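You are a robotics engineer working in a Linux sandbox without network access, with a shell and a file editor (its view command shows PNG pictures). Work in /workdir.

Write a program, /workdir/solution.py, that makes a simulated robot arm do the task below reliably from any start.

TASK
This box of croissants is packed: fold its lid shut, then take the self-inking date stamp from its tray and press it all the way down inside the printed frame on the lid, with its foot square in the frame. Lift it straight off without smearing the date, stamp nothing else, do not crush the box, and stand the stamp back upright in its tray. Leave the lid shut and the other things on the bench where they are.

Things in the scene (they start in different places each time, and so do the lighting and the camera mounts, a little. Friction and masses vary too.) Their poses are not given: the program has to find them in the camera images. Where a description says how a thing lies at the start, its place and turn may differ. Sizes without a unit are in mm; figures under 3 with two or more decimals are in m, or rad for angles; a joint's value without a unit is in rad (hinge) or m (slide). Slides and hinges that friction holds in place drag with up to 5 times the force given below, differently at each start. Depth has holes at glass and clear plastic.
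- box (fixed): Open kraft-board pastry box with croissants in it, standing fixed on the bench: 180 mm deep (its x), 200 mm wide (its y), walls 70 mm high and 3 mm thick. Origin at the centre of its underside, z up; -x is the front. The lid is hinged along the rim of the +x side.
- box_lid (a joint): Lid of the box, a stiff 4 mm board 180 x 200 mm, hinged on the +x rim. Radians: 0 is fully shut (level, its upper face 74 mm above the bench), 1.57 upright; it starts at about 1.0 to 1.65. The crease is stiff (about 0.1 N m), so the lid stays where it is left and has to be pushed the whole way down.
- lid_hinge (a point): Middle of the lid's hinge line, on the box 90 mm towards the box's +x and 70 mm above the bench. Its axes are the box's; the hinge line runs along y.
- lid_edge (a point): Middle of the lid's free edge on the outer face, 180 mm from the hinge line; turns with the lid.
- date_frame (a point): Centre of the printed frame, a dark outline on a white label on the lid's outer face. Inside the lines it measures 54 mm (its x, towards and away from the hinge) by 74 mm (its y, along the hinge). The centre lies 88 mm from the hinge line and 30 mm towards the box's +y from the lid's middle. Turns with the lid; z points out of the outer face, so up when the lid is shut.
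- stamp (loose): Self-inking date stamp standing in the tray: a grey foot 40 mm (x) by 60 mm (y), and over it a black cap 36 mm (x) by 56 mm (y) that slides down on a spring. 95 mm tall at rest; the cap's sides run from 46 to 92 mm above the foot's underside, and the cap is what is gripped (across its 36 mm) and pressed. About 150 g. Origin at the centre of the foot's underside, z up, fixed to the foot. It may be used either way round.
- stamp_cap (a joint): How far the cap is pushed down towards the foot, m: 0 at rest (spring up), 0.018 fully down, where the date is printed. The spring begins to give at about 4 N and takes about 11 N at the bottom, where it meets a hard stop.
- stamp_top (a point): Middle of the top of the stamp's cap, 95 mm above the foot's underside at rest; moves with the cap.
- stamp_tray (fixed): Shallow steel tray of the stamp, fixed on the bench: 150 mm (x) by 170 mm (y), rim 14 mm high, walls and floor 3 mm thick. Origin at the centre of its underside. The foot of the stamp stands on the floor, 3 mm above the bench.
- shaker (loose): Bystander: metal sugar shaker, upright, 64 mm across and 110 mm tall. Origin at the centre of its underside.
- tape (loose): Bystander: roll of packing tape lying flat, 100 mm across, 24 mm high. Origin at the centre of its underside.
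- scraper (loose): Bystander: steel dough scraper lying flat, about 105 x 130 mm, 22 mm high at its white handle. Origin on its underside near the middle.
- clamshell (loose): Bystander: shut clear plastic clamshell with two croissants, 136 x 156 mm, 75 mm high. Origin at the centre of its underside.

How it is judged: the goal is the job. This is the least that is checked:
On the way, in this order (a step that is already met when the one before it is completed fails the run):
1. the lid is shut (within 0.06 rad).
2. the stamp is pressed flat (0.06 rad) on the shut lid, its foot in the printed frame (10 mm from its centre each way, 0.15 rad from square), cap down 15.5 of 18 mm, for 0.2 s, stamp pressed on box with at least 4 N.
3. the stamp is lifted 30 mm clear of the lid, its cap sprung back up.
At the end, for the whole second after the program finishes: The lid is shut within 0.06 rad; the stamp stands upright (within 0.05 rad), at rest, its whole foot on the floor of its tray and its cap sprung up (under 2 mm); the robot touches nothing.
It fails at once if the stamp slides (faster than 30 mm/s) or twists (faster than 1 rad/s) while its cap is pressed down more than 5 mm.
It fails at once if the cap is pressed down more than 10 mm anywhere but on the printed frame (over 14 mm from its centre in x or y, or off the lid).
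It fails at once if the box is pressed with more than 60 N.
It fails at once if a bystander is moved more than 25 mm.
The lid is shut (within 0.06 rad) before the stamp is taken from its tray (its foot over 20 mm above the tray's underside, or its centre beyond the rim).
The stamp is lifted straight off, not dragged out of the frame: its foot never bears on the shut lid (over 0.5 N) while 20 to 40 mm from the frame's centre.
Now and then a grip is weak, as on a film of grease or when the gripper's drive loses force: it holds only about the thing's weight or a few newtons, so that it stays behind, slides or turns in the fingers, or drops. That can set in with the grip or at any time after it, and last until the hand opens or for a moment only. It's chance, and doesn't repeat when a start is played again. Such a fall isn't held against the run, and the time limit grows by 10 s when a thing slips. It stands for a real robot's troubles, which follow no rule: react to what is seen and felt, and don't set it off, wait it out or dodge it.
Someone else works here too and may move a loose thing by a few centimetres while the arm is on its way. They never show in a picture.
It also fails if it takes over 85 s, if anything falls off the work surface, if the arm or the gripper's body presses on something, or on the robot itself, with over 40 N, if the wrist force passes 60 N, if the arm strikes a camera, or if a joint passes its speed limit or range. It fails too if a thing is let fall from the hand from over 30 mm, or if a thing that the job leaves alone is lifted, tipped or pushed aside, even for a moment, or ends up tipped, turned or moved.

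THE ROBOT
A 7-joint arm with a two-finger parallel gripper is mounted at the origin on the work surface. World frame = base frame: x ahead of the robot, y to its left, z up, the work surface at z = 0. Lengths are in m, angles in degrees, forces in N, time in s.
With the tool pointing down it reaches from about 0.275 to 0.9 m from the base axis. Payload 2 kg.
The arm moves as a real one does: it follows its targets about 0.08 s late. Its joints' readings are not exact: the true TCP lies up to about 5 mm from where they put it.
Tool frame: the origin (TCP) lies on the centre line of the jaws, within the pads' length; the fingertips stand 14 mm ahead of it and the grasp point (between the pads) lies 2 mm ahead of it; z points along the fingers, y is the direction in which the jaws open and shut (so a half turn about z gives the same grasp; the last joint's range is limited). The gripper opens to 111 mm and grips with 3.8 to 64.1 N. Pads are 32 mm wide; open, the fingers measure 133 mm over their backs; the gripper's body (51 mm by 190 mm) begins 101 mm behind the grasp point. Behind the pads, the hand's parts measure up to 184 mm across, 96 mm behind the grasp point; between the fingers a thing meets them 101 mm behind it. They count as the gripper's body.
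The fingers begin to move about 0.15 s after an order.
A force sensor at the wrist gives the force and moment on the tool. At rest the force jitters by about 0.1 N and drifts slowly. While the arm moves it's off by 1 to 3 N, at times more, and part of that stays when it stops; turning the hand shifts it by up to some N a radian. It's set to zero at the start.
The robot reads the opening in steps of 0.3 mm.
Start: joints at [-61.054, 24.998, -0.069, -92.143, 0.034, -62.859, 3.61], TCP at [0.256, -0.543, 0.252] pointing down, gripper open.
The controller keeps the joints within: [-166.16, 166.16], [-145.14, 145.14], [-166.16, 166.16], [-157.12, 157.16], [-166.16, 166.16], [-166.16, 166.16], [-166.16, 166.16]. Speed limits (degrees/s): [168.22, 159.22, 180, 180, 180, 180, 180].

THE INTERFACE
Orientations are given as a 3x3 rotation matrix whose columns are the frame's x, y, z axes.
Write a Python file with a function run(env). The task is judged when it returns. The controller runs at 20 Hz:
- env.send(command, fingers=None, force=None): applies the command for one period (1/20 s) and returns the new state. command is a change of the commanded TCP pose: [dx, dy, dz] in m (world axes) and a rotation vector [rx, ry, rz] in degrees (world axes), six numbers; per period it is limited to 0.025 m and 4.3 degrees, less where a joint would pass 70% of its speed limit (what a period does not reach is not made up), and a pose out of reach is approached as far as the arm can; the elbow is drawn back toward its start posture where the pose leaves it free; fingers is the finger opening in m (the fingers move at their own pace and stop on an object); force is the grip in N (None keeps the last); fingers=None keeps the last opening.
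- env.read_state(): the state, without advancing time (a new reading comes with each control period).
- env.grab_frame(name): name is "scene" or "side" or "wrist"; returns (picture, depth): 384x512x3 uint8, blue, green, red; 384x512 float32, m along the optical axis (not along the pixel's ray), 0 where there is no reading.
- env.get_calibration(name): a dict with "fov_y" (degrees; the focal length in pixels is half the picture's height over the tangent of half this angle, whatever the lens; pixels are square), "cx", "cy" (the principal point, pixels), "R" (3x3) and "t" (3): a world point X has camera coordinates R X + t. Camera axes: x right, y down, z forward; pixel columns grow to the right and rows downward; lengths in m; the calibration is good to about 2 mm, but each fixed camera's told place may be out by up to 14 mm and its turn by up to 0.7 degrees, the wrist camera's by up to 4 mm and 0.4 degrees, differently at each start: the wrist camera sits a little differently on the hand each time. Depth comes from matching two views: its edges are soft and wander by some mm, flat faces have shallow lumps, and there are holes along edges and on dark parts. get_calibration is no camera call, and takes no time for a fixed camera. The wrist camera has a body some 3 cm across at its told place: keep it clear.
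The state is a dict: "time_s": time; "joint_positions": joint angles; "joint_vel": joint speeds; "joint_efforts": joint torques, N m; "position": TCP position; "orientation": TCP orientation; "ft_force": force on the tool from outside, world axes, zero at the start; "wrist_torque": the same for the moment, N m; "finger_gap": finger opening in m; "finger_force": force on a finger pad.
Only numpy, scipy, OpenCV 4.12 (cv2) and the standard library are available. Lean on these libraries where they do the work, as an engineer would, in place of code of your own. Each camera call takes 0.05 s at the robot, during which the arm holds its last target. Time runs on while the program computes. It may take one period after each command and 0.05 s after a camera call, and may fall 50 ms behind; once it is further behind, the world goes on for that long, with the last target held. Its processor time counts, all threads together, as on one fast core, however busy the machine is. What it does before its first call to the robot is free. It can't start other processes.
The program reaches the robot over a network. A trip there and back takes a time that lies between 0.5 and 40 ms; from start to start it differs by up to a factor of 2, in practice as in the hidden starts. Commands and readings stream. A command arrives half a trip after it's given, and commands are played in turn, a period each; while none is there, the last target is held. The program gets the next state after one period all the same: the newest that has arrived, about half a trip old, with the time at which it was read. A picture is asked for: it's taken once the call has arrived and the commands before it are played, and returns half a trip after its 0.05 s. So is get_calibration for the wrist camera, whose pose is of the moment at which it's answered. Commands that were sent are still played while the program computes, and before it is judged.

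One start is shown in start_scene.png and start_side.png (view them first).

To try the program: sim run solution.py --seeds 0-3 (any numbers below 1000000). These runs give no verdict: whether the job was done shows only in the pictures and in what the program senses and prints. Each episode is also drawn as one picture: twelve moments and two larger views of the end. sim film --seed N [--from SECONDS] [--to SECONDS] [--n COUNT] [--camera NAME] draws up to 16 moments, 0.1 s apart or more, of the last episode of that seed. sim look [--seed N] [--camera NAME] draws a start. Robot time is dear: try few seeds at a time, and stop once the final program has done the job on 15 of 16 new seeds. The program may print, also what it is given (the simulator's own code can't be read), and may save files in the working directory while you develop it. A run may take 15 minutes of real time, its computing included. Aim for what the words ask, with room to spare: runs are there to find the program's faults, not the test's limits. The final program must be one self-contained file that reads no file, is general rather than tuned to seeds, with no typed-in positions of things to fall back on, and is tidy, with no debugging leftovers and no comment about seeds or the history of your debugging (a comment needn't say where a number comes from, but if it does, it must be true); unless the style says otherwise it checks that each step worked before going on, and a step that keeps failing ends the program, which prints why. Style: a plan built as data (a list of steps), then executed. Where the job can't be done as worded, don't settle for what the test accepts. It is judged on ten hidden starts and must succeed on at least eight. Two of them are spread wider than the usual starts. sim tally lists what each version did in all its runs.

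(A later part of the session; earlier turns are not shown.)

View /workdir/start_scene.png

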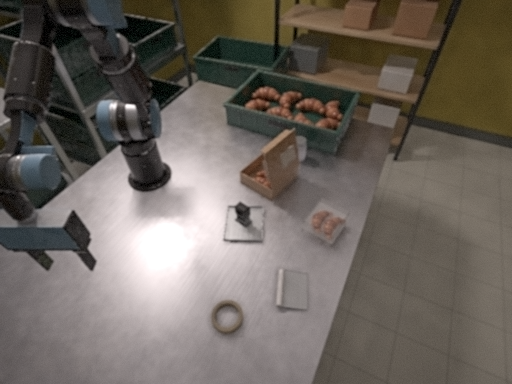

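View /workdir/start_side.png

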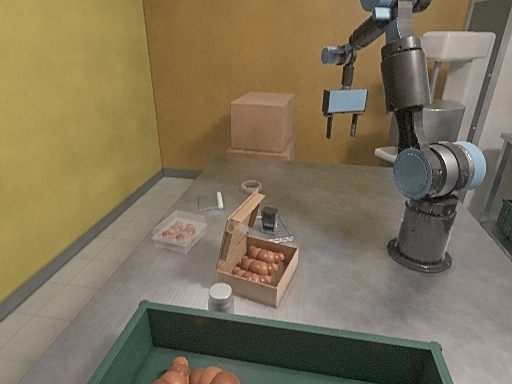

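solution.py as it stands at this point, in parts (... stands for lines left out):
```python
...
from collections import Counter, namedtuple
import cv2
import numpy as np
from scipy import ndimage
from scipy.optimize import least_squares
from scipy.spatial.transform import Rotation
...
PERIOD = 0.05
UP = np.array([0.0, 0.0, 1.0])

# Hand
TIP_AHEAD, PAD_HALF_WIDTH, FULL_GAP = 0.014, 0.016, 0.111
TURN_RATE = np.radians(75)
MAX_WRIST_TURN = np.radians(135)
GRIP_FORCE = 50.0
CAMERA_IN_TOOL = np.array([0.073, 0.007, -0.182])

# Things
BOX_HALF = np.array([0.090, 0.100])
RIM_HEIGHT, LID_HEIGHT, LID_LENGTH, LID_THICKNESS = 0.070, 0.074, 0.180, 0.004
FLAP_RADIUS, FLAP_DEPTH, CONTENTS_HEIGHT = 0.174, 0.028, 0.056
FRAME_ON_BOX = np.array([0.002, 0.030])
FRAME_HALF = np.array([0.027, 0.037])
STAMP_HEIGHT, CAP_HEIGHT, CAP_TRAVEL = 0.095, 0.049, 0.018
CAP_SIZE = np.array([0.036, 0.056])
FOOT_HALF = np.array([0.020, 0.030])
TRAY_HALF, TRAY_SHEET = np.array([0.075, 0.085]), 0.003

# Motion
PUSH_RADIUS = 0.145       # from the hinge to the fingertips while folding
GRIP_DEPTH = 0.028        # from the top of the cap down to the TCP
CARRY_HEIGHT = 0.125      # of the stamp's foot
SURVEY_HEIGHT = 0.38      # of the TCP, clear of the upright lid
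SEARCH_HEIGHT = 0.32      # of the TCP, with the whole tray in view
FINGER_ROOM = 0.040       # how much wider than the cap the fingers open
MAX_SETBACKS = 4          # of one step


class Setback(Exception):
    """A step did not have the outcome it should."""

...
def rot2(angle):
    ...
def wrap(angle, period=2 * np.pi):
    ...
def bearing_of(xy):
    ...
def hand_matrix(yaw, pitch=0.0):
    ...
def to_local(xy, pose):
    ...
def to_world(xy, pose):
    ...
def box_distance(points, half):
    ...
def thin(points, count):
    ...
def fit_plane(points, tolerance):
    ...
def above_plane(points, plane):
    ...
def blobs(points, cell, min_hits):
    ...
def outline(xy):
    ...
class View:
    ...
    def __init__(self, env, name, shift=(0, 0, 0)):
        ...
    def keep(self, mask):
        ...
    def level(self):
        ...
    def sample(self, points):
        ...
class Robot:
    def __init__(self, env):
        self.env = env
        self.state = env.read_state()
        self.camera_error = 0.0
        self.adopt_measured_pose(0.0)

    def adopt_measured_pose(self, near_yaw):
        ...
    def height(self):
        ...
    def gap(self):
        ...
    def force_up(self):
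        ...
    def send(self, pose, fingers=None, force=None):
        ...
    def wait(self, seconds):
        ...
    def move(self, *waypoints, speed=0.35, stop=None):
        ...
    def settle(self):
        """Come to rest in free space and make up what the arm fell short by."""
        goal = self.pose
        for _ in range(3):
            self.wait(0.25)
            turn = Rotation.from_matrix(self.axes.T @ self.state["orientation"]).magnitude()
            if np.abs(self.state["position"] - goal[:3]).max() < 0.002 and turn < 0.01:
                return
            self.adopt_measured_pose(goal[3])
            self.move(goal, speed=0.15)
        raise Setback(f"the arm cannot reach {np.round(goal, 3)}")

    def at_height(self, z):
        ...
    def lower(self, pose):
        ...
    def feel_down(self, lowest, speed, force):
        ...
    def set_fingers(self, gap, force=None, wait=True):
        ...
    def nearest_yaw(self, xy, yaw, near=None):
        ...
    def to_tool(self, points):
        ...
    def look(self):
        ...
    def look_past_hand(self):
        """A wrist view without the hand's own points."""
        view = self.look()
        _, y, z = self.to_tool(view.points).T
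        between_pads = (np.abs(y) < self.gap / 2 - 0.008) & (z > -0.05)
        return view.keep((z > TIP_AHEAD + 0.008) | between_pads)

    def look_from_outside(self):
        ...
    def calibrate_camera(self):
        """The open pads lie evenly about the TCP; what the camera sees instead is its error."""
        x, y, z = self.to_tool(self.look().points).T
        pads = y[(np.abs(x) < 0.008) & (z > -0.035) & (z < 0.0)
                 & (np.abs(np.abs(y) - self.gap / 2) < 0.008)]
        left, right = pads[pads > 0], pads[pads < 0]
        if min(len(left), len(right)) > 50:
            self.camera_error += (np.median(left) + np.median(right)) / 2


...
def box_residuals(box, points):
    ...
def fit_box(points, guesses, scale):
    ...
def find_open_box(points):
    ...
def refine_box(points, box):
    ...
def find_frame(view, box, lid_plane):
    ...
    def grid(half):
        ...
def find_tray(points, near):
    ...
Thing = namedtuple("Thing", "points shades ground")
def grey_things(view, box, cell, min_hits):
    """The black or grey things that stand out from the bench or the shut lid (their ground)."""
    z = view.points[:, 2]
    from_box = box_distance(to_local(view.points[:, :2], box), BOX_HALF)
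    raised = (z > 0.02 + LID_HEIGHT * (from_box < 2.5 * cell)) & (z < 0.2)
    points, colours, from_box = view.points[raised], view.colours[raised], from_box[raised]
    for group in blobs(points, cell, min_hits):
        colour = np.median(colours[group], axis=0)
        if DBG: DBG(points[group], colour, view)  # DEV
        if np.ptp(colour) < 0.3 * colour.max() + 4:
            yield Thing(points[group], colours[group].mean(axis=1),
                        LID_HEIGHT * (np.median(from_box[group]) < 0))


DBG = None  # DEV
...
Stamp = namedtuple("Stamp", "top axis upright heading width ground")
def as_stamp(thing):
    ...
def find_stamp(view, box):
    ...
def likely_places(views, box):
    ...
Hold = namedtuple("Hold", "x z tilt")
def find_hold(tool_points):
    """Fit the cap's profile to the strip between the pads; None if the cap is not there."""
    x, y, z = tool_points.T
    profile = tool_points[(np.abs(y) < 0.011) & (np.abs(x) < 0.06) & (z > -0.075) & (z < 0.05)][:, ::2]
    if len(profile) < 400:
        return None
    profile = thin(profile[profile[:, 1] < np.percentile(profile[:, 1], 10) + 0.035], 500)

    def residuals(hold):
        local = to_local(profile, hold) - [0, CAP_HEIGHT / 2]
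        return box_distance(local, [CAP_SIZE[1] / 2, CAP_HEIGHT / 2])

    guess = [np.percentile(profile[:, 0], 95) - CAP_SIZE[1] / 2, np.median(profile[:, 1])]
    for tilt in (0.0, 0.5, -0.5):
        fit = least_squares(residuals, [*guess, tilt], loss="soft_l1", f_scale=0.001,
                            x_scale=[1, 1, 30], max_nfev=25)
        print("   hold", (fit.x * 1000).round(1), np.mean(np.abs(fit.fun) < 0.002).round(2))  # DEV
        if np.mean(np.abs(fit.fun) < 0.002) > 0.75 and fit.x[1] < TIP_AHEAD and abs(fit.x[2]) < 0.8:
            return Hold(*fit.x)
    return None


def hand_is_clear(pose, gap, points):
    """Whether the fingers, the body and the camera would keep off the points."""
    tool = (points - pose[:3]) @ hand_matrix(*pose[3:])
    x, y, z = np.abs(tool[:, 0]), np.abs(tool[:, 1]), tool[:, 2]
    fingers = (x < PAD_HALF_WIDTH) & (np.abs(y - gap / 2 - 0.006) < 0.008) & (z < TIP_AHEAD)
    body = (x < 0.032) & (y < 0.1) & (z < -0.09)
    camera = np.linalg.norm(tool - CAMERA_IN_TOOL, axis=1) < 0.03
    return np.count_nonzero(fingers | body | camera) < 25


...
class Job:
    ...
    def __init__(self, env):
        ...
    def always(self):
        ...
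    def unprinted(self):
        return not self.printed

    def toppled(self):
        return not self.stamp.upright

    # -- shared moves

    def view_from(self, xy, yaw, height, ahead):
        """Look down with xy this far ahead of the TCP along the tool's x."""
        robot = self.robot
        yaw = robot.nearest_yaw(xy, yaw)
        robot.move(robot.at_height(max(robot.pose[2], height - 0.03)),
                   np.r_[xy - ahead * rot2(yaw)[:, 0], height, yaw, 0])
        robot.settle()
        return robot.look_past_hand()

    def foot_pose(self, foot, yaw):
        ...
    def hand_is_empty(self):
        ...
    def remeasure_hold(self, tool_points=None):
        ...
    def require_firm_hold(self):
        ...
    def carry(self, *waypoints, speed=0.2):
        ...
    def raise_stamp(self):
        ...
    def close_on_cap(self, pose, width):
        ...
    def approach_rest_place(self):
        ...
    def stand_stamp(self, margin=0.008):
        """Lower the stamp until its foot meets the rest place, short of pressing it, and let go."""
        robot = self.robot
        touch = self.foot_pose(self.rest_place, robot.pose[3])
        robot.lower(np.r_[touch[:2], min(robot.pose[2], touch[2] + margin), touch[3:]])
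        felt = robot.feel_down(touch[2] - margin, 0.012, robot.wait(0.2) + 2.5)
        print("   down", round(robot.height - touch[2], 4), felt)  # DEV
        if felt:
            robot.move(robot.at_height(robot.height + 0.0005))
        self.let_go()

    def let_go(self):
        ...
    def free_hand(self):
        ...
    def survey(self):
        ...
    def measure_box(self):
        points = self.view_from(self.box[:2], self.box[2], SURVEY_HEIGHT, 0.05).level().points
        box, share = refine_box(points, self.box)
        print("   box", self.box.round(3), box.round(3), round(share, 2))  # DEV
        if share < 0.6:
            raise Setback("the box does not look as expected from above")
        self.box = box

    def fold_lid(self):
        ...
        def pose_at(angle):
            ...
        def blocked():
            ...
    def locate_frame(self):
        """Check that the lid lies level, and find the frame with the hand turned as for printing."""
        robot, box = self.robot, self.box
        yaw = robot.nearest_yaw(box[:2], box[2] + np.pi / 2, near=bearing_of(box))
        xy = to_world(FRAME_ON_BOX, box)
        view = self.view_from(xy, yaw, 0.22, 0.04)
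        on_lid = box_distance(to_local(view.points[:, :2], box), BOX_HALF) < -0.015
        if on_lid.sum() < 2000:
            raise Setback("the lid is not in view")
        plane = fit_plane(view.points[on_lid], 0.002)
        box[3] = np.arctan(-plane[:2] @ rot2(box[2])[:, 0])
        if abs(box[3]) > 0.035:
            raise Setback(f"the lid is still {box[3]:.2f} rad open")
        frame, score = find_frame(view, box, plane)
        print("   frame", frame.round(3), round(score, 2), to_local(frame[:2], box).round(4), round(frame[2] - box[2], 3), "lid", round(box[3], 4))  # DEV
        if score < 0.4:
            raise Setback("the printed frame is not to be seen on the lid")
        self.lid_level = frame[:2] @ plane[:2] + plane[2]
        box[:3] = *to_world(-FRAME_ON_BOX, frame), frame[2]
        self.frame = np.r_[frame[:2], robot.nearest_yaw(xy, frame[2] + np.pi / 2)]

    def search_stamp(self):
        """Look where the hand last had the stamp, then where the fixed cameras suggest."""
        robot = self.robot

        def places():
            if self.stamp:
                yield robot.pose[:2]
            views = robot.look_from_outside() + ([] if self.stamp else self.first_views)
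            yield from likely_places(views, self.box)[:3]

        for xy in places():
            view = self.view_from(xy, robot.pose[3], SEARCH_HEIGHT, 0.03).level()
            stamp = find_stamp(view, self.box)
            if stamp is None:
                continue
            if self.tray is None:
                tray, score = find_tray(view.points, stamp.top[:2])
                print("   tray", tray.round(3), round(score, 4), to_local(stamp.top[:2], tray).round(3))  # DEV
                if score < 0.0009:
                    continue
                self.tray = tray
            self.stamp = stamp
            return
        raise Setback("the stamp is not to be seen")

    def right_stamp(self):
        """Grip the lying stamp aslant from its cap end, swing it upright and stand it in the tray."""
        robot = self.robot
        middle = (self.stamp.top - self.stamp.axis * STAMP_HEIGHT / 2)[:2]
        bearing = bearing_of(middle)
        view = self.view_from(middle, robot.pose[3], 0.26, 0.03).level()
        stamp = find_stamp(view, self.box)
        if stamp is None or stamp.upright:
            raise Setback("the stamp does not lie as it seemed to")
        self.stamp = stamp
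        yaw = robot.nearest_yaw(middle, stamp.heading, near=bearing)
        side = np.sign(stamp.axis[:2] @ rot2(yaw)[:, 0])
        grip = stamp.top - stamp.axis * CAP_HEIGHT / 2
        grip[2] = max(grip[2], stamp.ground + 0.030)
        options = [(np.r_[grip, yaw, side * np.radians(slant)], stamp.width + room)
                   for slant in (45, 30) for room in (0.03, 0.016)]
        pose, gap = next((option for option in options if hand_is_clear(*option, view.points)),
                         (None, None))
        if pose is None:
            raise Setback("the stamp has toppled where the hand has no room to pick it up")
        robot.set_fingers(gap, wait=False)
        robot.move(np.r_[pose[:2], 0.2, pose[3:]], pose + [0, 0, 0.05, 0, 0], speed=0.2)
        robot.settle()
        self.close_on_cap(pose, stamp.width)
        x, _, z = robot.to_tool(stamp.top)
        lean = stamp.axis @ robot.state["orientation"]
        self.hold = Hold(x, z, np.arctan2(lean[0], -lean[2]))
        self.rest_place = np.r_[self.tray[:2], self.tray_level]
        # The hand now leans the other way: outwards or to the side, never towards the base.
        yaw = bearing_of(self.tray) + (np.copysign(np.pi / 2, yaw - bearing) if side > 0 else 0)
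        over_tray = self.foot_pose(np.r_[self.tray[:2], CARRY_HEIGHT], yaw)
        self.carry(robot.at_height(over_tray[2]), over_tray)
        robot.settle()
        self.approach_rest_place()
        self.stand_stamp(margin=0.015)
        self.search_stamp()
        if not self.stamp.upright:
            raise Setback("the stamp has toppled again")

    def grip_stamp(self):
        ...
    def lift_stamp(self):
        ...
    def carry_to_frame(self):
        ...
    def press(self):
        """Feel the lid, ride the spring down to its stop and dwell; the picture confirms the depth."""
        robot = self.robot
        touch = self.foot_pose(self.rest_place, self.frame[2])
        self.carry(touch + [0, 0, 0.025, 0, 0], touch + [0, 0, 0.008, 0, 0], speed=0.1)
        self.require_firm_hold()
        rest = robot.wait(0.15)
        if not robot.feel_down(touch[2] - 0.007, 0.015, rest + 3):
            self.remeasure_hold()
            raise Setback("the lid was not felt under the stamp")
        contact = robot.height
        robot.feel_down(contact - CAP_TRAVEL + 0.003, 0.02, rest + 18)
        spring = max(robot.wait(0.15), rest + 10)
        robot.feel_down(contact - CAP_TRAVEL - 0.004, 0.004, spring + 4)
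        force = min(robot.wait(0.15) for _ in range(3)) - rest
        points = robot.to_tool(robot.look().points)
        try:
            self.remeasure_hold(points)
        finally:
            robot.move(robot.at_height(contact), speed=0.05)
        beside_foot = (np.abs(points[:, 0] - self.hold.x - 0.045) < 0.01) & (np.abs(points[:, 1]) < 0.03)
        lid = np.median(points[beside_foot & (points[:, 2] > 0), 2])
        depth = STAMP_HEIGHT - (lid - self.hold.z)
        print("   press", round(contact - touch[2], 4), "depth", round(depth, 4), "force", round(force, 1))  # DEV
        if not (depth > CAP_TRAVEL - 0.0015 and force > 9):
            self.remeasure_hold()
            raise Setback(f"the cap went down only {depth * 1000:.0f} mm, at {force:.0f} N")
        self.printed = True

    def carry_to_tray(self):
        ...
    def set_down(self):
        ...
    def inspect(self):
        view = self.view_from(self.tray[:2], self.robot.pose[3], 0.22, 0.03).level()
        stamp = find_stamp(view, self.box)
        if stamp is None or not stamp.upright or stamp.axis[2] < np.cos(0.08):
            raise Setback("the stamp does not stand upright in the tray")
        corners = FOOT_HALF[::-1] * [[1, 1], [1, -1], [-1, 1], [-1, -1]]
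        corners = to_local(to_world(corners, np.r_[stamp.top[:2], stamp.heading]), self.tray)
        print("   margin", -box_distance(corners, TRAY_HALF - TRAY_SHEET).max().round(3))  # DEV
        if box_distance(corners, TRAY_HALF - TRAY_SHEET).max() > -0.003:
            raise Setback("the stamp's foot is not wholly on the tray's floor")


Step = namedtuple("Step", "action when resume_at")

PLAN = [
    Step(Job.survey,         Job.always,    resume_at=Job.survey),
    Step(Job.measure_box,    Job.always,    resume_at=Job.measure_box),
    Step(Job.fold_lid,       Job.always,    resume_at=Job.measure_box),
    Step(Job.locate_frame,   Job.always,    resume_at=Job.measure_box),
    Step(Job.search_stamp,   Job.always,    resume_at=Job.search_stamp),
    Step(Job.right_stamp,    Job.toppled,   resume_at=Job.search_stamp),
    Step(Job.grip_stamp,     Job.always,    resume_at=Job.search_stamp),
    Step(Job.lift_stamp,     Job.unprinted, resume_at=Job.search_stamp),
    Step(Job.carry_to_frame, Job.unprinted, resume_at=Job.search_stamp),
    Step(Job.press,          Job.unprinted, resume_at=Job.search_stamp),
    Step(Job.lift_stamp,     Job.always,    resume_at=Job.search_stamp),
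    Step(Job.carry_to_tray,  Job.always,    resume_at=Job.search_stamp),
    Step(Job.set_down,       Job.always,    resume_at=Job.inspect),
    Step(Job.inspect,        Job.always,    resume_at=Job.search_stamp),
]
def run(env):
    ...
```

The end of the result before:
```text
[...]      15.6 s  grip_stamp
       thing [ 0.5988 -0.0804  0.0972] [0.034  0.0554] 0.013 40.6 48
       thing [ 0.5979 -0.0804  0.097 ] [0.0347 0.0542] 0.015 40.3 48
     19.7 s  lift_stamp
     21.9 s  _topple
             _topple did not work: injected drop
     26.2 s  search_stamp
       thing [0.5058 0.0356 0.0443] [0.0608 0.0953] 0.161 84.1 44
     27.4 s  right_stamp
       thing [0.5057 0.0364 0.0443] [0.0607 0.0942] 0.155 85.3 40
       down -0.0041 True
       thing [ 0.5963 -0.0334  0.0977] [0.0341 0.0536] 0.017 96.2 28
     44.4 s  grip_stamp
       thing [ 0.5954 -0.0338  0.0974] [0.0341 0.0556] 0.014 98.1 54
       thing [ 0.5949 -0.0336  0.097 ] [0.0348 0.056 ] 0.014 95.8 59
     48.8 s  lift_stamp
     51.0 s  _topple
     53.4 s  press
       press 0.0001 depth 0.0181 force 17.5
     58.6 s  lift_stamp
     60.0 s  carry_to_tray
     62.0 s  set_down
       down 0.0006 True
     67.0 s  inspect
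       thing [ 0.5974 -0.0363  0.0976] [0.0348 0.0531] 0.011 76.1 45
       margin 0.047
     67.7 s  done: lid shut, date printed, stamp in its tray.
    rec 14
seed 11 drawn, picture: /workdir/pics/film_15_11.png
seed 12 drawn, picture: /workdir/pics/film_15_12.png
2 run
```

```bash
cd /workdir; cp solution.py v2.py; python3 - <<'E'
import re
s=open('solution.py').read()
s=''.join(l for l in s.splitlines(True) if '# DEV' not in l)
def rep(a,b,n=1):
    global s
    assert s.count(a)==n,(a,s.count(a)); s=s.replace(a,b)
rep("CAMERA_IN_TOOL = np.array([0.073, 0.007, -0.182])\n","")
rep("FINGER_ROOM = 0.040","FINGER_ROOM = 0.032")
rep("2.5 * cell","3.5 * cell")
rep("def hand_is_clear(pose, gap, points):","def hand_is_clear(pose, gap, camera_in_tool, points):")
rep("tool - CAMERA_IN_TOOL","tool - camera_in_tool")
rep("        self.camera_error = 0.0\n","        self.camera_error, self.camera_in_tool = 0.0, None\n")
rep("        x, y, z = self.to_tool(self.look().points).T\n","        view = self.look()\n        self.camera_in_tool = self.to_tool(view.eye)\n        x, y, z = self.to_tool(view.points).T\n")
rep("""        pose, gap = next((option for option in options if hand_is_clear(*option, view.points)),
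                         (None, None))
        if pose is None:
            raise Setback("the stamp has toppled where the hand has no room to pick it up")
""","""        options = [option for option in options
                   if hand_is_clear(*option, robot.camera_in_tool, view.points)]
        if not options:
            raise Setback("the stamp has toppled where the hand has no room to pick it up")
        pose, gap = options[0]
""")
rep("""        for _ in range(3):
            self.wait(0.25)""","""        for attempt in range(4):
            if attempt:
                self.move(goal, speed=0.15)
            self.wait(0.25)""")
rep("""            self.adopt_measured_pose(goal[3])
            self.move(goal, speed=0.15)
""","""            self.adopt_measured_pose(goal[3])
""")
rep("def view_from(self, xy, yaw, height, ahead):","def view_from(self, xy, height, ahead, yaw=None):")
rep("""        yaw = robot.nearest_yaw(xy, yaw)
        robot.move(robot.at""","""        if yaw is None:
            yaw = robot.nearest_yaw(xy, robot.pose[3])
        robot.move(robot.at""")
rep("""        points = self.view_from(self.box[:2], self.box[2], SURVEY_HEIGHT, 0.05).level().points
        box, share = refine_box(points, self.box)
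""","""        yaw = self.robot.nearest_yaw(self.box[:2], self.box[2])
        view = self.view_from(self.box[:2], SURVEY_HEIGHT, 0.05, yaw).level()
        box, share = refine_box(view.points, self.box)
""")
rep("self.view_from(xy, yaw, 0.22, 0.04)","self.view_from(xy, CLOSE_HEIGHT, 0.04, yaw)")
rep("self.view_from(xy, robot.pose[3], SEARCH_HEIGHT, 0.03)","self.view_from(xy, SEARCH_HEIGHT, 0.03)")
rep("self.view_from(middle, robot.pose[3], 0.26, 0.03)","self.view_from(middle, 0.26, 0.03)")
rep("self.view_from(self.tray[:2], self.robot.pose[3], 0.22, 0.03)","self.view_from(self.tray[:2], CLOSE_HEIGHT, 0.03)")
rep("FINGER_ROOM =","CLOSE_HEIGHT = 0.22       # of the TCP, for a close look at the lid or the tray\nFINGER_ROOM =")
rep("""        robot.feel_down(contact - CAP_TRAVEL + 0.003, 0.02, rest + 18)""","""        low, high = sorted([contact, touch[2]])
        robot.feel_down(high - CAP_TRAVEL + 0.003, 0.02, rest + 18)""")
rep("robot.feel_down(contact - CAP_TRAVEL - 0.004,","robot.feel_down(low - CAP_TRAVEL - 0.004,")
rep("""        beside_foot = (np.abs(points[:, 0] - self.hold.x - 0.045) < 0.01) & (np.abs(points[:, 1]) < 0.03)
        lid = np.median(points[beside_foot & (points[:, 2] > 0), 2])
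        depth = STAMP_HEIGHT - (lid - self.hold.z)
""","""        x, y, z = points.T
        beside_foot = (np.abs(x - self.hold.x - 0.05) < 0.015) & (np.abs(y) < 0.03) & (z > 0)
        depth = STAMP_HEIGHT - (np.median(z[beside_foot]) - self.hold.z)
""")
rep("""        self.printed = True
""","""        self.printed = True
        print(f"         cap down {depth * 1000:.1f} mm at {force:.0f} N")
""")
rep("""        if box_distance(corners, TRAY_HALF - TRAY_SHEET).max() > -0.003:
            raise Setback("the stamp's foot is not wholly on the tray's floor")
""","""        room = -box_distance(corners, TRAY_HALF - TRAY_SHEET).max()
        if room < 0.008:
            raise Setback("the stamp's foot is not wholly on the tray's floor")
        print(f"         stamp upright, {room * 1000:.0f} mm from the tray's rim")
""")
rep("""        felt = robot.feel_down(touch[2] - margin, 0.012, robot.wait(0.2) + 2.5)
        if felt:
""","""        if robot.feel_down(touch[2] - margin, 0.012, robot.wait(0.2) + 2.5):
""")
rep("""    profile = tool_points[(np.abs(y) < 0.011) & (np.abs(x) < 0.06) & (z > -0.075) & (z < 0.05)][:, ::2]
""","""    profile = np.c_[x, z][(np.abs(y) < 0.011) & (np.abs(x) < 0.06) & (z > -0.075) & (z < 0.05)]
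""")
rep("Step = namedtuple(","# A step runs if `when` holds; after a setback the plan goes on at `resume_at`.\nStep = namedtuple(")
open('solution.py','w').write(s)
E
cat solution.py; awk 'length>102' solution.py
```

```text
"""Shut the pastry box, date-stamp the frame on its lid and stand the stamp back in its tray.

The job is the list PLAN at the end of this file. Every step checks its own outcome and raises
Setback if it did not work; the plan names the step from which to go on in that case.
Lengths are in m, angles in rad, forces in N. A hand pose is (x, y, z, yaw, pitch).
"""
from collections import Counter, namedtuple

import cv2
import numpy as np
from scipy import ndimage
from scipy.optimize import least_squares
from scipy.spatial.transform import Rotation

cv2.setNumThreads(1)

PERIOD = 0.05
UP = np.array([0.0, 0.0, 1.0])

# Hand
TIP_AHEAD, PAD_HALF_WIDTH, FULL_GAP = 0.014, 0.016, 0.111
TURN_RATE = np.radians(75)
MAX_WRIST_TURN = np.radians(135)
GRIP_FORCE = 50.0

# Things
BOX_HALF = np.array([0.090, 0.100])
RIM_HEIGHT, LID_HEIGHT, LID_LENGTH, LID_THICKNESS = 0.070, 0.074, 0.180, 0.004
FLAP_RADIUS, FLAP_DEPTH, CONTENTS_HEIGHT = 0.174, 0.028, 0.056
FRAME_ON_BOX = np.array([0.002, 0.030])
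FRAME_HALF = np.array([0.027, 0.037])
STAMP_HEIGHT, CAP_HEIGHT, CAP_TRAVEL = 0.095, 0.049, 0.018
CAP_SIZE = np.array([0.036, 0.056])
FOOT_HALF = np.array([0.020, 0.030])
TRAY_HALF, TRAY_SHEET = np.array([0.075, 0.085]), 0.003

# Motion
PUSH_RADIUS = 0.145       # from the hinge to the fingertips while folding
GRIP_DEPTH = 0.028        # from the top of the cap down to the TCP
CARRY_HEIGHT = 0.125      # of the stamp's foot
SURVEY_HEIGHT = 0.38      # of the TCP, clear of the upright lid
SEARCH_HEIGHT = 0.32      # of the TCP, with the whole tray in view
CLOSE_HEIGHT = 0.22       # of the TCP, for a close look at the lid or the tray
FINGER_ROOM = 0.032       # how much wider than the cap the fingers open
MAX_SETBACKS = 4          # of one step


class Setback(Exception):
    """A step did not have the outcome it should."""


# ---------------------------------------------------------------- geometry

def rot2(angle):
    c, s = np.cos(angle), np.sin(angle)
    return np.array([[c, -s], [s, c]])


def wrap(angle, period=2 * np.pi):
    return (angle + period / 2) % period - period / 2


def bearing_of(xy):
    return np.arctan2(xy[1], xy[0])


def hand_matrix(yaw, pitch=0.0):
    """Tool axes; pitch 0 points straight down."""
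    return Rotation.from_euler("ZYX", [yaw, pitch, np.pi]).as_matrix()


def to_local(xy, pose):
    return (xy - pose[:2]) @ rot2(pose[2])


def to_world(xy, pose):
    return pose[:2] + xy @ rot2(pose[2]).T


def box_distance(points, half):
    """Signed distance to a centred, axis-aligned rectangle or cuboid."""
    excess = np.abs(points) - half
    return np.linalg.norm(np.maximum(excess, 0), axis=-1) + np.minimum(excess.max(axis=-1), 0)


def thin(points, count):
    return points[::max(1, len(points) // count)]


def fit_plane(points, tolerance):
    """Robust z = a x + b y + c; returns (a, b, c)."""
    points = thin(points, 3000)
    design = np.c_[points[:, :2], np.ones(len(points))]
    plane = np.array([0, 0, np.median(points[:, 2])])
    for scale in np.array([4, 2, 1, 1, 1, 1]) * tolerance:
        weight = 1 / (1 + ((design @ plane - points[:, 2]) / scale) ** 2)
        plane = np.linalg.lstsq(design * weight[:, None], points[:, 2] * weight, rcond=None)[0]
    return plane


def above_plane(points, plane):
    return points[:, 2] - points[:, :2] @ plane[:2] - plane[2]


def blobs(points, cell, min_hits):
    """Index arrays of the groups of points that hang together seen from above, largest first."""
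    if len(points) == 0:
        return []
    cells = tuple(((points[:, :2] - points[:, :2].min(axis=0)) / cell).astype(int).T)
    hits = np.zeros([axis.max() + 1 for axis in cells], int)
    np.add.at(hits, cells, 1)
    labels, count = ndimage.label(hits >= min_hits, np.ones((3, 3)))
    owner = labels[cells]
    sizes = np.bincount(owner, minlength=count + 1)[1:]
    return [np.flatnonzero(owner == k + 1) for k in np.argsort(-sizes) if sizes[k] >= 25]


def outline(xy):
    """Smallest rectangle around points: centre, (short, long) side, direction of the long side."""
    centre, size, degrees = cv2.minAreaRect((xy * 1000).astype(np.float32))
    heading = np.radians(degrees) + (np.pi / 2 if size[1] > size[0] else 0)
    return np.array(centre) / 1000, np.sort(size) / 1000, heading


# ---------------------------------------------------------------- robot

class View:
    """One picture with its depth as world points."""

    def __init__(self, env, name, shift=(0, 0, 0)):
        picture, depth = env.grab_frame(name)
        calibration = env.get_calibration(name)
        self.grey = cv2.cvtColor(picture, cv2.COLOR_BGR2GRAY)
        self.focal = depth.shape[0] / 2 / np.tan(np.radians(calibration["fov_y"]) / 2)
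        self.centre = np.array([calibration["cx"], calibration["cy"]])
        self.R = np.asarray(calibration["R"])
        self.eye = -self.R.T @ calibration["t"] + shift
        rows, columns = np.nonzero(depth > 0)
        rays = np.c_[(np.c_[columns, rows] - self.centre) / self.focal, np.ones(len(rows))]
        self.points = (rays * depth[rows, columns][:, None]) @ self.R + self.eye
        self.colours = picture[rows, columns]

    def keep(self, mask):
        self.points, self.colours = self.points[mask], self.colours[mask]
        return self

    def level(self):
        """Take out the camera's height and tilt error, using the bench."""
        bench = self.points[np.abs(self.points[:, 2]) < 0.03]
        if len(bench) > 2000:
            self.points[:, 2] = above_plane(self.points, fit_plane(bench, 0.003))
        return self

    def sample(self, points):
        """Brightness at a 2-D grid of world points."""
        local = (points - self.eye) @ self.R.T
        pixels = (local[..., :2] / local[..., 2:] * self.focal + self.centre).astype(np.float32)
        return cv2.remap(self.grey.astype(np.float32), pixels, None, cv2.INTER_LINEAR,
                         borderMode=cv2.BORDER_REPLICATE)


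class Robot:
    def __init__(self, env):
        self.env = env
        self.state = env.read_state()
        self.camera_error, self.camera_in_tool = 0.0, None
        self.adopt_measured_pose(0.0)

    def adopt_measured_pose(self, near_yaw):
        """Take the readings as the pose from which the next commands count."""
        self.axes = np.asarray(self.state["orientation"])
        yaw, pitch, _ = Rotation.from_matrix(self.axes).as_euler("ZYX")
        self.pose = np.r_[self.state["position"], near_yaw + wrap(yaw - near_yaw), pitch]

    @property
    def height(self):
        return self.state["position"][2]

    @property
    def gap(self):
        return self.state["finger_gap"]

    @property
    def force_up(self):
        return self.state["ft_force"][2]

    def send(self, pose, fingers=None, force=None):
        axes = hand_matrix(*pose[3:])
        turn = Rotation.from_matrix(axes @ self.axes.T).as_rotvec(degrees=True)
        self.state = self.env.send(np.r_[pose[:3] - self.pose[:3], turn], fingers=fingers, force=force)
        self.pose, self.axes = np.array(pose), axes

    def wait(self, seconds):
        """Hold still; returns the upward force at the end."""
        forces = []
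        for _ in range(round(seconds / PERIOD)):
            self.send(self.pose)
            forces.append(self.force_up)
        return np.mean(forces[-3:])

    def move(self, *waypoints, speed=0.35, stop=None):
        """Go through the waypoints with rounded corners; True if stop() ended the move."""
        path = np.vstack([self.pose, *waypoints])
        legs = np.diff(path, axis=0)
        times = np.r_[0, np.cumsum(np.maximum(np.linalg.norm(legs[:, :3], axis=1) / speed,
                                              np.linalg.norm(legs[:, 3:], axis=1) / TURN_RATE))]
        ramp = int(np.clip(times[-1] / PERIOD, 3, 7))
        ticks = np.arange(1 - ramp // 2, times[-1] / PERIOD + ramp // 2 + 1) * PERIOD
        track = np.column_stack([np.interp(ticks, times, axis) for axis in path.T])
        for pose in ndimage.uniform_filter1d(track, ramp, axis=0, mode="nearest"):
            self.send(pose)
            if stop and stop():
                return True
        return False

    def settle(self):
        """Come to rest in free space and make up what the arm fell short by."""
        goal = self.pose
        for attempt in range(4):
            if attempt:
                self.move(goal, speed=0.15)
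            self.wait(0.25)
            turn = Rotation.from_matrix(self.axes.T @ self.state["orientation"]).magnitude()
            if np.abs(self.state["position"] - goal[:3]).max() < 0.002 and turn < 0.01:
                return
            self.adopt_measured_pose(goal[3])
        raise Setback(f"the arm cannot reach {np.round(goal, 3)}")

    def at_height(self, z):
        return np.r_[self.pose[:2], z, self.pose[3:]]

    def lower(self, pose):
        """Descend slowly to the pose; at a touch on the way, back off and return False."""
        rest = self.wait(0.2)
        touched = self.move(pose, speed=0.045, stop=lambda: self.force_up > rest + 3.5)
        if touched:
            self.move(self.at_height(self.height + 0.008), speed=0.15)
        return not touched

    def feel_down(self, lowest, speed, force):
        """Descend until the upward force passes `force` (True) or the TCP is at `lowest`."""
        while self.pose[2] > lowest and self.force_up < force:
            self.send(self.at_height(max(lowest, self.pose[2] - speed * PERIOD)))
        return self.force_up >= force

    def set_fingers(self, gap, force=None, wait=True):
        self.send(self.pose, fingers=gap, force=force)
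        if wait:
            self.wait(0.25)
            gaps = [self.gap]
            while len(gaps) < 50 and (len(gaps) < 4 or np.ptp(gaps[-4:]) > 0.0005):
                self.send(self.pose)
                gaps.append(self.gap)

    def nearest_yaw(self, xy, yaw, near=None):
        """Of the half turns of yaw that suit the last joint at xy, the one nearest to `near`."""
        bearing = bearing_of(xy)
        options = bearing + wrap(yaw - bearing, np.pi) + np.array([-np.pi, 0, np.pi])
        options = options[np.abs(options - bearing) <= MAX_WRIST_TURN]
        return options[np.argmin(np.abs(options - (self.pose[3] if near is None else near)))]

    def to_tool(self, points):
        return (points - self.state["position"]) @ self.state["orientation"]

    def look(self):
        return View(self.env, "wrist", -self.camera_error * self.state["orientation"][:, 1])

    def look_past_hand(self):
        """A wrist view without the hand's own points."""
        view = self.look()
        _, y, z = self.to_tool(view.points).T
        between_pads = (np.abs(y) < self.gap / 2 - 0.008) & (z > -0.05)
        return view.keep((z > TIP_AHEAD + 0.008) | between_pads)

    def look_from_outside(self):
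        """Levelled views of the fixed cameras, cut to what lies ahead within the arm's reach."""
        views = []
        for name in ("scene", "side"):
            view = View(self.env, name)
            x, y, z = view.points.T
            view.keep((x > 0.2) & (np.hypot(x, y) < 0.9) & (z > -0.04) & (z < 0.28))
            views.append(view.level())
        return views

    def calibrate_camera(self):
        """The open pads lie evenly about the TCP; what the camera sees instead is its error."""
        view = self.look()
        self.camera_in_tool = self.to_tool(view.eye)
        x, y, z = self.to_tool(view.points).T
        pads = y[(np.abs(x) < 0.008) & (z > -0.035) & (z < 0.0)
                 & (np.abs(np.abs(y) - self.gap / 2) < 0.008)]
        left, right = pads[pads > 0], pads[pads < 0]
        if min(len(left), len(right)) > 50:
            self.camera_error += (np.median(left) + np.median(right)) / 2


# ---------------------------------------------------------------- perception

def box_residuals(box, points):
    """Distance of points from the walls, contents, lid and tuck flap of a box (x, y, yaw, lid)."""
    xy, z = to_local(points[:, :2], box), points[:, 2]
    outward = box_distance(xy, BOX_HALF - 0.0015)
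    walls = np.hypot(outward, np.maximum(z - RIM_HEIGHT, 0))
    contents = np.hypot(np.maximum(outward, 0), np.maximum(z - CONTENTS_HEIGHT, 0))
    along, out = (np.c_[BOX_HALF[0] - xy[:, 0], z - RIM_HEIGHT] @ rot2(box[3])).T
    lid = box_distance(np.c_[along - LID_LENGTH / 2, xy[:, 1], out - LID_THICKNESS / 2],
                       [LID_LENGTH / 2, BOX_HALF[1], 0])
    flap = box_distance(np.c_[along - FLAP_RADIUS, xy[:, 1], out + FLAP_DEPTH / 2],
                        [0, BOX_HALF[1], FLAP_DEPTH / 2])
    return np.min([walls, contents, lid, flap], axis=0)


def fit_box(points, guesses, scale):
    """Best box among the guesses, refined; also the share of the points that it explains."""
    fits = [least_squares(box_residuals, guess, args=(points,), loss="soft_l1", f_scale=scale,
                          x_scale=[1, 1, 8, 8], max_nfev=12) for guess in guesses]
    box = least_squares(box_residuals, min(fits, key=lambda fit: fit.cost).x, args=(points,),
                        loss="cauchy", f_scale=scale, x_scale=[1, 1, 8, 8], max_nfev=15).x
    return box, np.mean(box_residuals(box, points) < 2 * scale)


def find_open_box(points):
    """The raised lid is the tall, 200 mm wide thing that stands on a box."""
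    tall = points[(points[:, 2] > 0.165) & (points[:, 2] < 0.265)]
    found = []
    for group in blobs(tall, 0.01, 2)[:4]:
        centre, size, heading = outline(tall[group, :2])
        if not 0.15 < size[1] < 0.28:
            continue
        near = points[(np.linalg.norm(points[:, :2] - centre, axis=1) < 0.21)
                      & (points[:, 2] > 0.025)]
        guesses = [np.r_[centre - rot2(yaw)[:, 0] * (BOX_HALF[0] - 0.14 * np.cos(lid)), yaw, lid]
                   for yaw in (heading - np.pi / 2, heading + np.pi / 2) for lid in (1.1, 1.55)]
        found.append(fit_box(thin(near, 600), guesses, 0.008))
    box, share = max(found, key=lambda fit: fit[1], default=(None, 0))
    if share < 0.4:
        raise Setback("no open box in sight")
    return box


def refine_box(points, box):
    """Refit the box to a view from above, giving its thin rim as much say as its lid."""
    points = points[box_distance(to_local(points[:, :2], box), BOX_HALF) < 0.045]
    z = points[:, 2]
    rim = points[(z > CONTENTS_HEIGHT + 0.003) & (z < LID_HEIGHT + 0.006)]
    lid = points[z > LID_HEIGHT + 0.006]
    if len(rim) + len(lid) < 500:
        return box, 0.0
    guesses = [np.r_[to_world(np.array([shift, 0]), box), box[2], angle]
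               for shift, angle in ((-0.012, box[3]), (0.012, box[3]), (0, 0.8), (0, 0.2))]
    return fit_box(np.vstack([thin(rim, 500), thin(lid, 300)]), guesses, 0.003)


def find_frame(view, box, lid_plane):
    """Match a dark outline on white to the lid; returns the frame's (x, y, yaw) and the score."""
    pixel, line = 0.0005, 0.002

    def grid(half):
        return np.stack(np.meshgrid(*[np.arange(-n, n + 1) * pixel
                                      for n in np.round(half / pixel)], indexing="ij"), axis=-1)
< truncated lines 361-572 >
... from above, giving way at a touch, and grip it."""
        robot = self.robot
        if not robot.lower(pose):
            raise Setback("a finger met something on its way down to the cap")
        robot.wait(0.1)
        if self.stamp.upright:
            seen = find_stamp(robot.look_past_hand(), self.box)
            if seen and np.linalg.norm(seen.top[:2] - pose[:2]) > 0.010:
                raise Setback("the stamp is no longer midway between the fingers")
        robot.set_fingers(0.0, GRIP_FORCE)
        if abs(robot.gap - width) > 0.005:
            raise Setback(f"the fingers closed to {robot.gap * 1000:.0f} mm, not on the cap")

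    def approach_rest_place(self):
        """Come down to where even a stamp sliding in the fingers cannot touch yet."""
        robot = self.robot
        goal = self.foot_pose(self.rest_place + 0.045 * UP, robot.pose[3])
        self.carry(np.r_[goal[:2], min(goal[2], robot.pose[2]), goal[3:]])

    def stand_stamp(self, margin=0.008):
        """Lower the stamp until its foot meets the rest place, short of pressing it, and let go."""
        robot = self.robot
        touch = self.foot_pose(self.rest_place, robot.pose[3])
        robot.lower(np.r_[touch[:2], min(robot.pose[2], touch[2] + margin), touch[3:]])
        if robot.feel_down(touch[2] - margin, 0.012, robot.wait(0.2) + 2.5):
            robot.move(robot.at_height(robot.height + 0.0005))
        self.let_go()

    def let_go(self):
        robot = self.robot
        self.hold = None
        if not self.hand_is_empty():
            robot.set_fingers(min(robot.gap + FINGER_ROOM, FULL_GAP))
        robot.move(robot.at_height(robot.pose[2] + 0.07), speed=0.15)
        robot.set_fingers(FULL_GAP, wait=False)

    def free_hand(self):
        """After a setback: put down what is still held and draw back."""
        if self.hold and not self.hand_is_empty():
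            try:
                self.approach_rest_place()
                return self.stand_stamp()
            except Setback:
                pass
        if self.hold or self.robot.pose[2] < 0.2:
            self.let_go()

    # -- steps

    def survey(self):
        self.robot.calibrate_camera()
        self.first_views = self.robot.look_from_outside()
        self.box = find_open_box(np.vstack([view.points for view in self.first_views]))

    def measure_box(self):
        yaw = self.robot.nearest_yaw(self.box[:2], self.box[2])
        view = self.view_from(self.box[:2], SURVEY_HEIGHT, 0.05, yaw).level()
        box, share = refine_box(view.points, self.box)
        if share < 0.6:
            raise Setback("the box does not look as expected from above")
        self.box = box

    def fold_lid(self):
        """Sweep the edge of the shut fingertips about the hinge, then push until the rim is felt."""
        robot, box = self.robot, self.box
        yaw = robot.nearest_yaw(box[:2], box[2])

        def pose_at(angle):
            inward, up = rot2(angle) @ [PUSH_RADIUS, LID_THICKNESS]
            xy = to_world(np.array([BOX_HALF[0] - inward + PAD_HALF_WIDTH, 0]), box)
            return np.r_[xy, RIM_HEIGHT + up + TIP_AHEAD, yaw, 0]

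        def blocked():
            return np.linalg.norm(robot.state["ft_force"] - unloaded) > 15

        robot.set_fingers(0.0, 20.0, wait=False)
        arc = [pose_at(angle) for angle in np.linspace(box[3] + 0.28, 0.06, 16)]
        robot.move(np.r_[arc[0][:2], SURVEY_HEIGHT - 0.05, yaw, 0], arc[0], speed=0.25)
        robot.settle()
        unloaded = robot.state["ft_force"]
        if robot.move(*arc, speed=0.12, stop=blocked):
            raise Setback("the lid resists folding")
        if not robot.feel_down(pose_at(0)[2] - 0.010, 0.005, robot.wait(0.25) + 5):
            raise Setback("the lid was not felt to meet the rim")
        robot.move(robot.at_height(robot.pose[2] + 0.03), speed=0.15)
        robot.set_fingers(FULL_GAP, wait=False)

    def locate_frame(self):
        """Check that the lid lies level, and find the frame with the hand turned as for printing."""
        robot, box = self.robot, self.box
        yaw = robot.nearest_yaw(box[:2], box[2] + np.pi / 2, near=bearing_of(box))
        xy = to_world(FRAME_ON_BOX, box)
        view = self.view_from(xy, CLOSE_HEIGHT, 0.04, yaw)
        on_lid = box_distance(to_local(view.points[:, :2], box), BOX_HALF) < -0.015
        if on_lid.sum() < 2000:
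            raise Setback("the lid is not in view")
        plane = fit_plane(view.points[on_lid], 0.002)
        box[3] = np.arctan(-plane[:2] @ rot2(box[2])[:, 0])
        if abs(box[3]) > 0.035:
            raise Setback(f"the lid is still {box[3]:.2f} rad open")
        frame, score = find_frame(view, box, plane)
        if score < 0.4:
            raise Setback("the printed frame is not to be seen on the lid")
        self.lid_level = frame[:2] @ plane[:2] + plane[2]
        box[:3] = *to_world(-FRAME_ON_BOX, frame), frame[2]
        self.frame = np.r_[frame[:2], robot.nearest_yaw(xy, frame[2] + np.pi / 2)]

    def search_stamp(self):
        """Look where the hand last had the stamp, then where the fixed cameras suggest."""
        robot = self.robot

        def places():
            if self.stamp:
                yield robot.pose[:2]
            views = robot.look_from_outside() + ([] if self.stamp else self.first_views)
            yield from likely_places(views, self.box)[:3]

        for xy in places():
            view = self.view_from(xy, SEARCH_HEIGHT, 0.03).level()
            stamp = find_stamp(view, self.box)
            if stamp is None:
                continue
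            if self.tray is None:
                tray, score = find_tray(view.points, stamp.top[:2])
                if score < 0.0009:
                    continue
                self.tray = tray
            self.stamp = stamp
            return
        raise Setback("the stamp is not to be seen")

    def right_stamp(self):
        """Grip the lying stamp aslant from its cap end, swing it upright and stand it in the tray."""
        robot = self.robot
        middle = (self.stamp.top - self.stamp.axis * STAMP_HEIGHT / 2)[:2]
        bearing = bearing_of(middle)
        view = self.view_from(middle, 0.26, 0.03).level()
        stamp = find_stamp(view, self.box)
        if stamp is None or stamp.upright:
            raise Setback("the stamp does not lie as it seemed to")
        self.stamp = stamp
        yaw = robot.nearest_yaw(middle, stamp.heading, near=bearing)
        side = np.sign(stamp.axis[:2] @ rot2(yaw)[:, 0])
        grip = stamp.top - stamp.axis * CAP_HEIGHT / 2
        grip[2] = max(grip[2], stamp.ground + 0.030)
        options = [(np.r_[grip, yaw, side * np.radians(slant)], stamp.width + room)
                   for slant in (45, 30) for room in (0.03, 0.016)]
        options = [option for option in options
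                   if hand_is_clear(*option, robot.camera_in_tool, view.points)]
        if not options:
            raise Setback("the stamp has toppled where the hand has no room to pick it up")
        pose, gap = options[0]
        robot.set_fingers(gap, wait=False)
        robot.move(np.r_[pose[:2], 0.2, pose[3:]], pose + [0, 0, 0.05, 0, 0], speed=0.2)
        robot.settle()
        self.close_on_cap(pose, stamp.width)
        x, _, z = robot.to_tool(stamp.top)
        lean = stamp.axis @ robot.state["orientation"]
        self.hold = Hold(x, z, np.arctan2(lean[0], -lean[2]))
        self.rest_place = np.r_[self.tray[:2], self.tray_level]
        # The hand now leans the other way: outwards or to the side, never towards the base.
        yaw = bearing_of(self.tray) + (np.copysign(np.pi / 2, yaw - bearing) if side > 0 else 0)
        over_tray = self.foot_pose(np.r_[self.tray[:2], CARRY_HEIGHT], yaw)
        self.carry(robot.at_height(over_tray[2]), over_tray)
        robot.settle()
        self.approach_rest_place()
        self.stand_stamp(margin=0.015)
        self.search_stamp()
        if not self.stamp.upright:
            raise Setback("the stamp has toppled again")

    def grip_stamp(self):
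        """Hover over the cap until a fresh picture shows it right below, then grip it."""
        robot = self.robot
        for _ in range(4):
            stamp = self.stamp
            yaw = robot.nearest_yaw(stamp.top, stamp.heading, near=self.frame[2])
            hover = np.r_[stamp.top + (TIP_AHEAD + 0.016) * UP, yaw, 0]
            robot.set_fingers(stamp.width + FINGER_ROOM, wait=False)
            robot.move(np.r_[hover[:2], max(hover[2], min(robot.pose[2], hover[2] + 0.03)), yaw, 0],
                       hover, speed=0.25)
            robot.settle()
            seen = find_stamp(robot.look_past_hand(), self.box)
            if seen is None or not seen.upright:
                raise Setback("the stamp does not stand under the hand")
            self.stamp = seen
            turn = wrap(seen.heading - yaw, np.pi)
            if np.linalg.norm(seen.top - stamp.top) < 0.009 and abs(turn) < 0.12:
                break
        else:
            raise Setback("the stamp does not stay in one place")
        self.rest_place = seen.top - STAMP_HEIGHT * UP
        if self.tray_level is None:
            self.tray_level = self.rest_place[2]
        self.close_on_cap(np.r_[seen.top - GRIP_DEPTH * UP, yaw + turn, 0], seen.width)
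        self.hold = find_hold(robot.to_tool(robot.look().points))
        if self.hold is None:
            raise Setback("the cap is not to be seen between the fingers")

    def lift_stamp(self):
        """A short lift shows whether the stamp comes along."""
        self.carry(self.robot.at_height(self.robot.pose[2] + 0.012), speed=0.06)
        self.require_firm_hold()
        self.raise_stamp()
        self.require_firm_hold()

    def carry_to_frame(self):
        self.carry(self.foot_pose(np.r_[self.frame[:2], CARRY_HEIGHT], self.frame[2]))
        self.rest_place = np.r_[self.frame[:2], self.lid_level]
        self.require_firm_hold()
        if abs(self.hold.tilt) > 0.03:
            raise Setback("the stamp sits askew in the fingers")

    def press(self):
        """Feel the lid, ride the spring down to its stop and dwell; the picture confirms the depth."""
        robot = self.robot
        touch = self.foot_pose(self.rest_place, self.frame[2])
        self.carry(touch + [0, 0, 0.025, 0, 0], touch + [0, 0, 0.008, 0, 0], speed=0.1)
        self.require_firm_hold()
        rest = robot.wait(0.15)
        if not robot.feel_down(touch[2] - 0.007, 0.015, rest + 3):
            self.remeasure_hold()
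            raise Setback("the lid was not felt under the stamp")
        contact = robot.height
        low, high = sorted([contact, touch[2]])
        robot.feel_down(high - CAP_TRAVEL + 0.003, 0.02, rest + 18)
        spring = max(robot.wait(0.15), rest + 10)
        robot.feel_down(low - CAP_TRAVEL - 0.004, 0.004, spring + 4)
        force = min(robot.wait(0.15) for _ in range(3)) - rest
        points = robot.to_tool(robot.look().points)
        try:
            self.remeasure_hold(points)
        finally:
            robot.move(robot.at_height(contact), speed=0.05)
        x, y, z = points.T
        beside_foot = (np.abs(x - self.hold.x - 0.05) < 0.015) & (np.abs(y) < 0.03) & (z > 0)
        depth = STAMP_HEIGHT - (np.median(z[beside_foot]) - self.hold.z)
        if not (depth > CAP_TRAVEL - 0.0015 and force > 9):
            self.remeasure_hold()
            raise Setback(f"the cap went down only {depth * 1000:.0f} mm, at {force:.0f} N")
        self.printed = True
        print(f"         cap down {depth * 1000:.1f} mm at {force:.0f} N")

    def carry_to_tray(self):
        robot = self.robot
        yaw = robot.nearest_yaw(self.tray[:2], robot.pose[3])
        self.carry(self.foot_pose(np.r_[self.tray[:2], CARRY_HEIGHT], yaw))
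        self.rest_place = np.r_[self.tray[:2], self.tray_level]
        self.remeasure_hold()

    def set_down(self):
        self.approach_rest_place()
        self.remeasure_hold()
        self.stand_stamp()

    def inspect(self):
        view = self.view_from(self.tray[:2], CLOSE_HEIGHT, 0.03).level()
        stamp = find_stamp(view, self.box)
        if stamp is None or not stamp.upright or stamp.axis[2] < np.cos(0.08):
            raise Setback("the stamp does not stand upright in the tray")
        corners = FOOT_HALF[::-1] * [[1, 1], [1, -1], [-1, 1], [-1, -1]]
        corners = to_local(to_world(corners, np.r_[stamp.top[:2], stamp.heading]), self.tray)
        room = -box_distance(corners, TRAY_HALF - TRAY_SHEET).max()
        if room < 0.008:
            raise Setback("the stamp's foot is not wholly on the tray's floor")
        print(f"         stamp upright, {room * 1000:.0f} mm from the tray's rim")


# A step runs if `when` holds; after a setback the plan goes on at `resume_at`.
Step = namedtuple("Step", "action when resume_at")

PLAN = [
    Step(Job.survey,         Job.always,    resume_at=Job.survey),
    Step(Job.measure_box,    Job.always,    resume_at=Job.measure_box),
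    Step(Job.fold_lid,       Job.always,    resume_at=Job.measure_box),
    Step(Job.locate_frame,   Job.always,    resume_at=Job.measure_box),
    Step(Job.search_stamp,   Job.always,    resume_at=Job.search_stamp),
    Step(Job.right_stamp,    Job.toppled,   resume_at=Job.search_stamp),
    Step(Job.grip_stamp,     Job.always,    resume_at=Job.search_stamp),
    Step(Job.lift_stamp,     Job.unprinted, resume_at=Job.search_stamp),
    Step(Job.carry_to_frame, Job.unprinted, resume_at=Job.search_stamp),
    Step(Job.press,          Job.unprinted, resume_at=Job.search_stamp),
    Step(Job.lift_stamp,     Job.always,    resume_at=Job.search_stamp),
    Step(Job.carry_to_tray,  Job.always,    resume_at=Job.search_stamp),
    Step(Job.set_down,       Job.always,    resume_at=Job.inspect),
    Step(Job.inspect,        Job.always,    resume_at=Job.search_stamp),
]


def run(env):
    job = Job(env)
    actions = [step.action for step in PLAN]
    setbacks = Counter()
    index = 0
    while index < len(PLAN):
        step = PLAN[index]
        name = step.action.__name__
        try:
            if step.when(job):
                print(f"{job.robot.state['time_s']:5.1f} s  {name}")
                step.action(job)
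            index += 1
        except Setback as setback:
            print(f"         {name} did not work: {setback}")
            job.free_hand()
            setbacks[index] += 1
            if setbacks[index] == MAX_SETBACKS:
                print(f"Giving up: {name} failed {MAX_SETBACKS} times; last because {setback}.")
                return
            index = actions.index(step.resume_at)
    print(f"{job.robot.state['time_s']:5.1f} s  done: lid shut, date printed, stamp in its tray.")
        self.state = self.env.send(np.r_[pose[:3] - self.pose[:3], turn], fingers=fingers, force=force)
        """Feel the lid, ride the spring down to its stop and dwell; the picture confirms the depth."""
```

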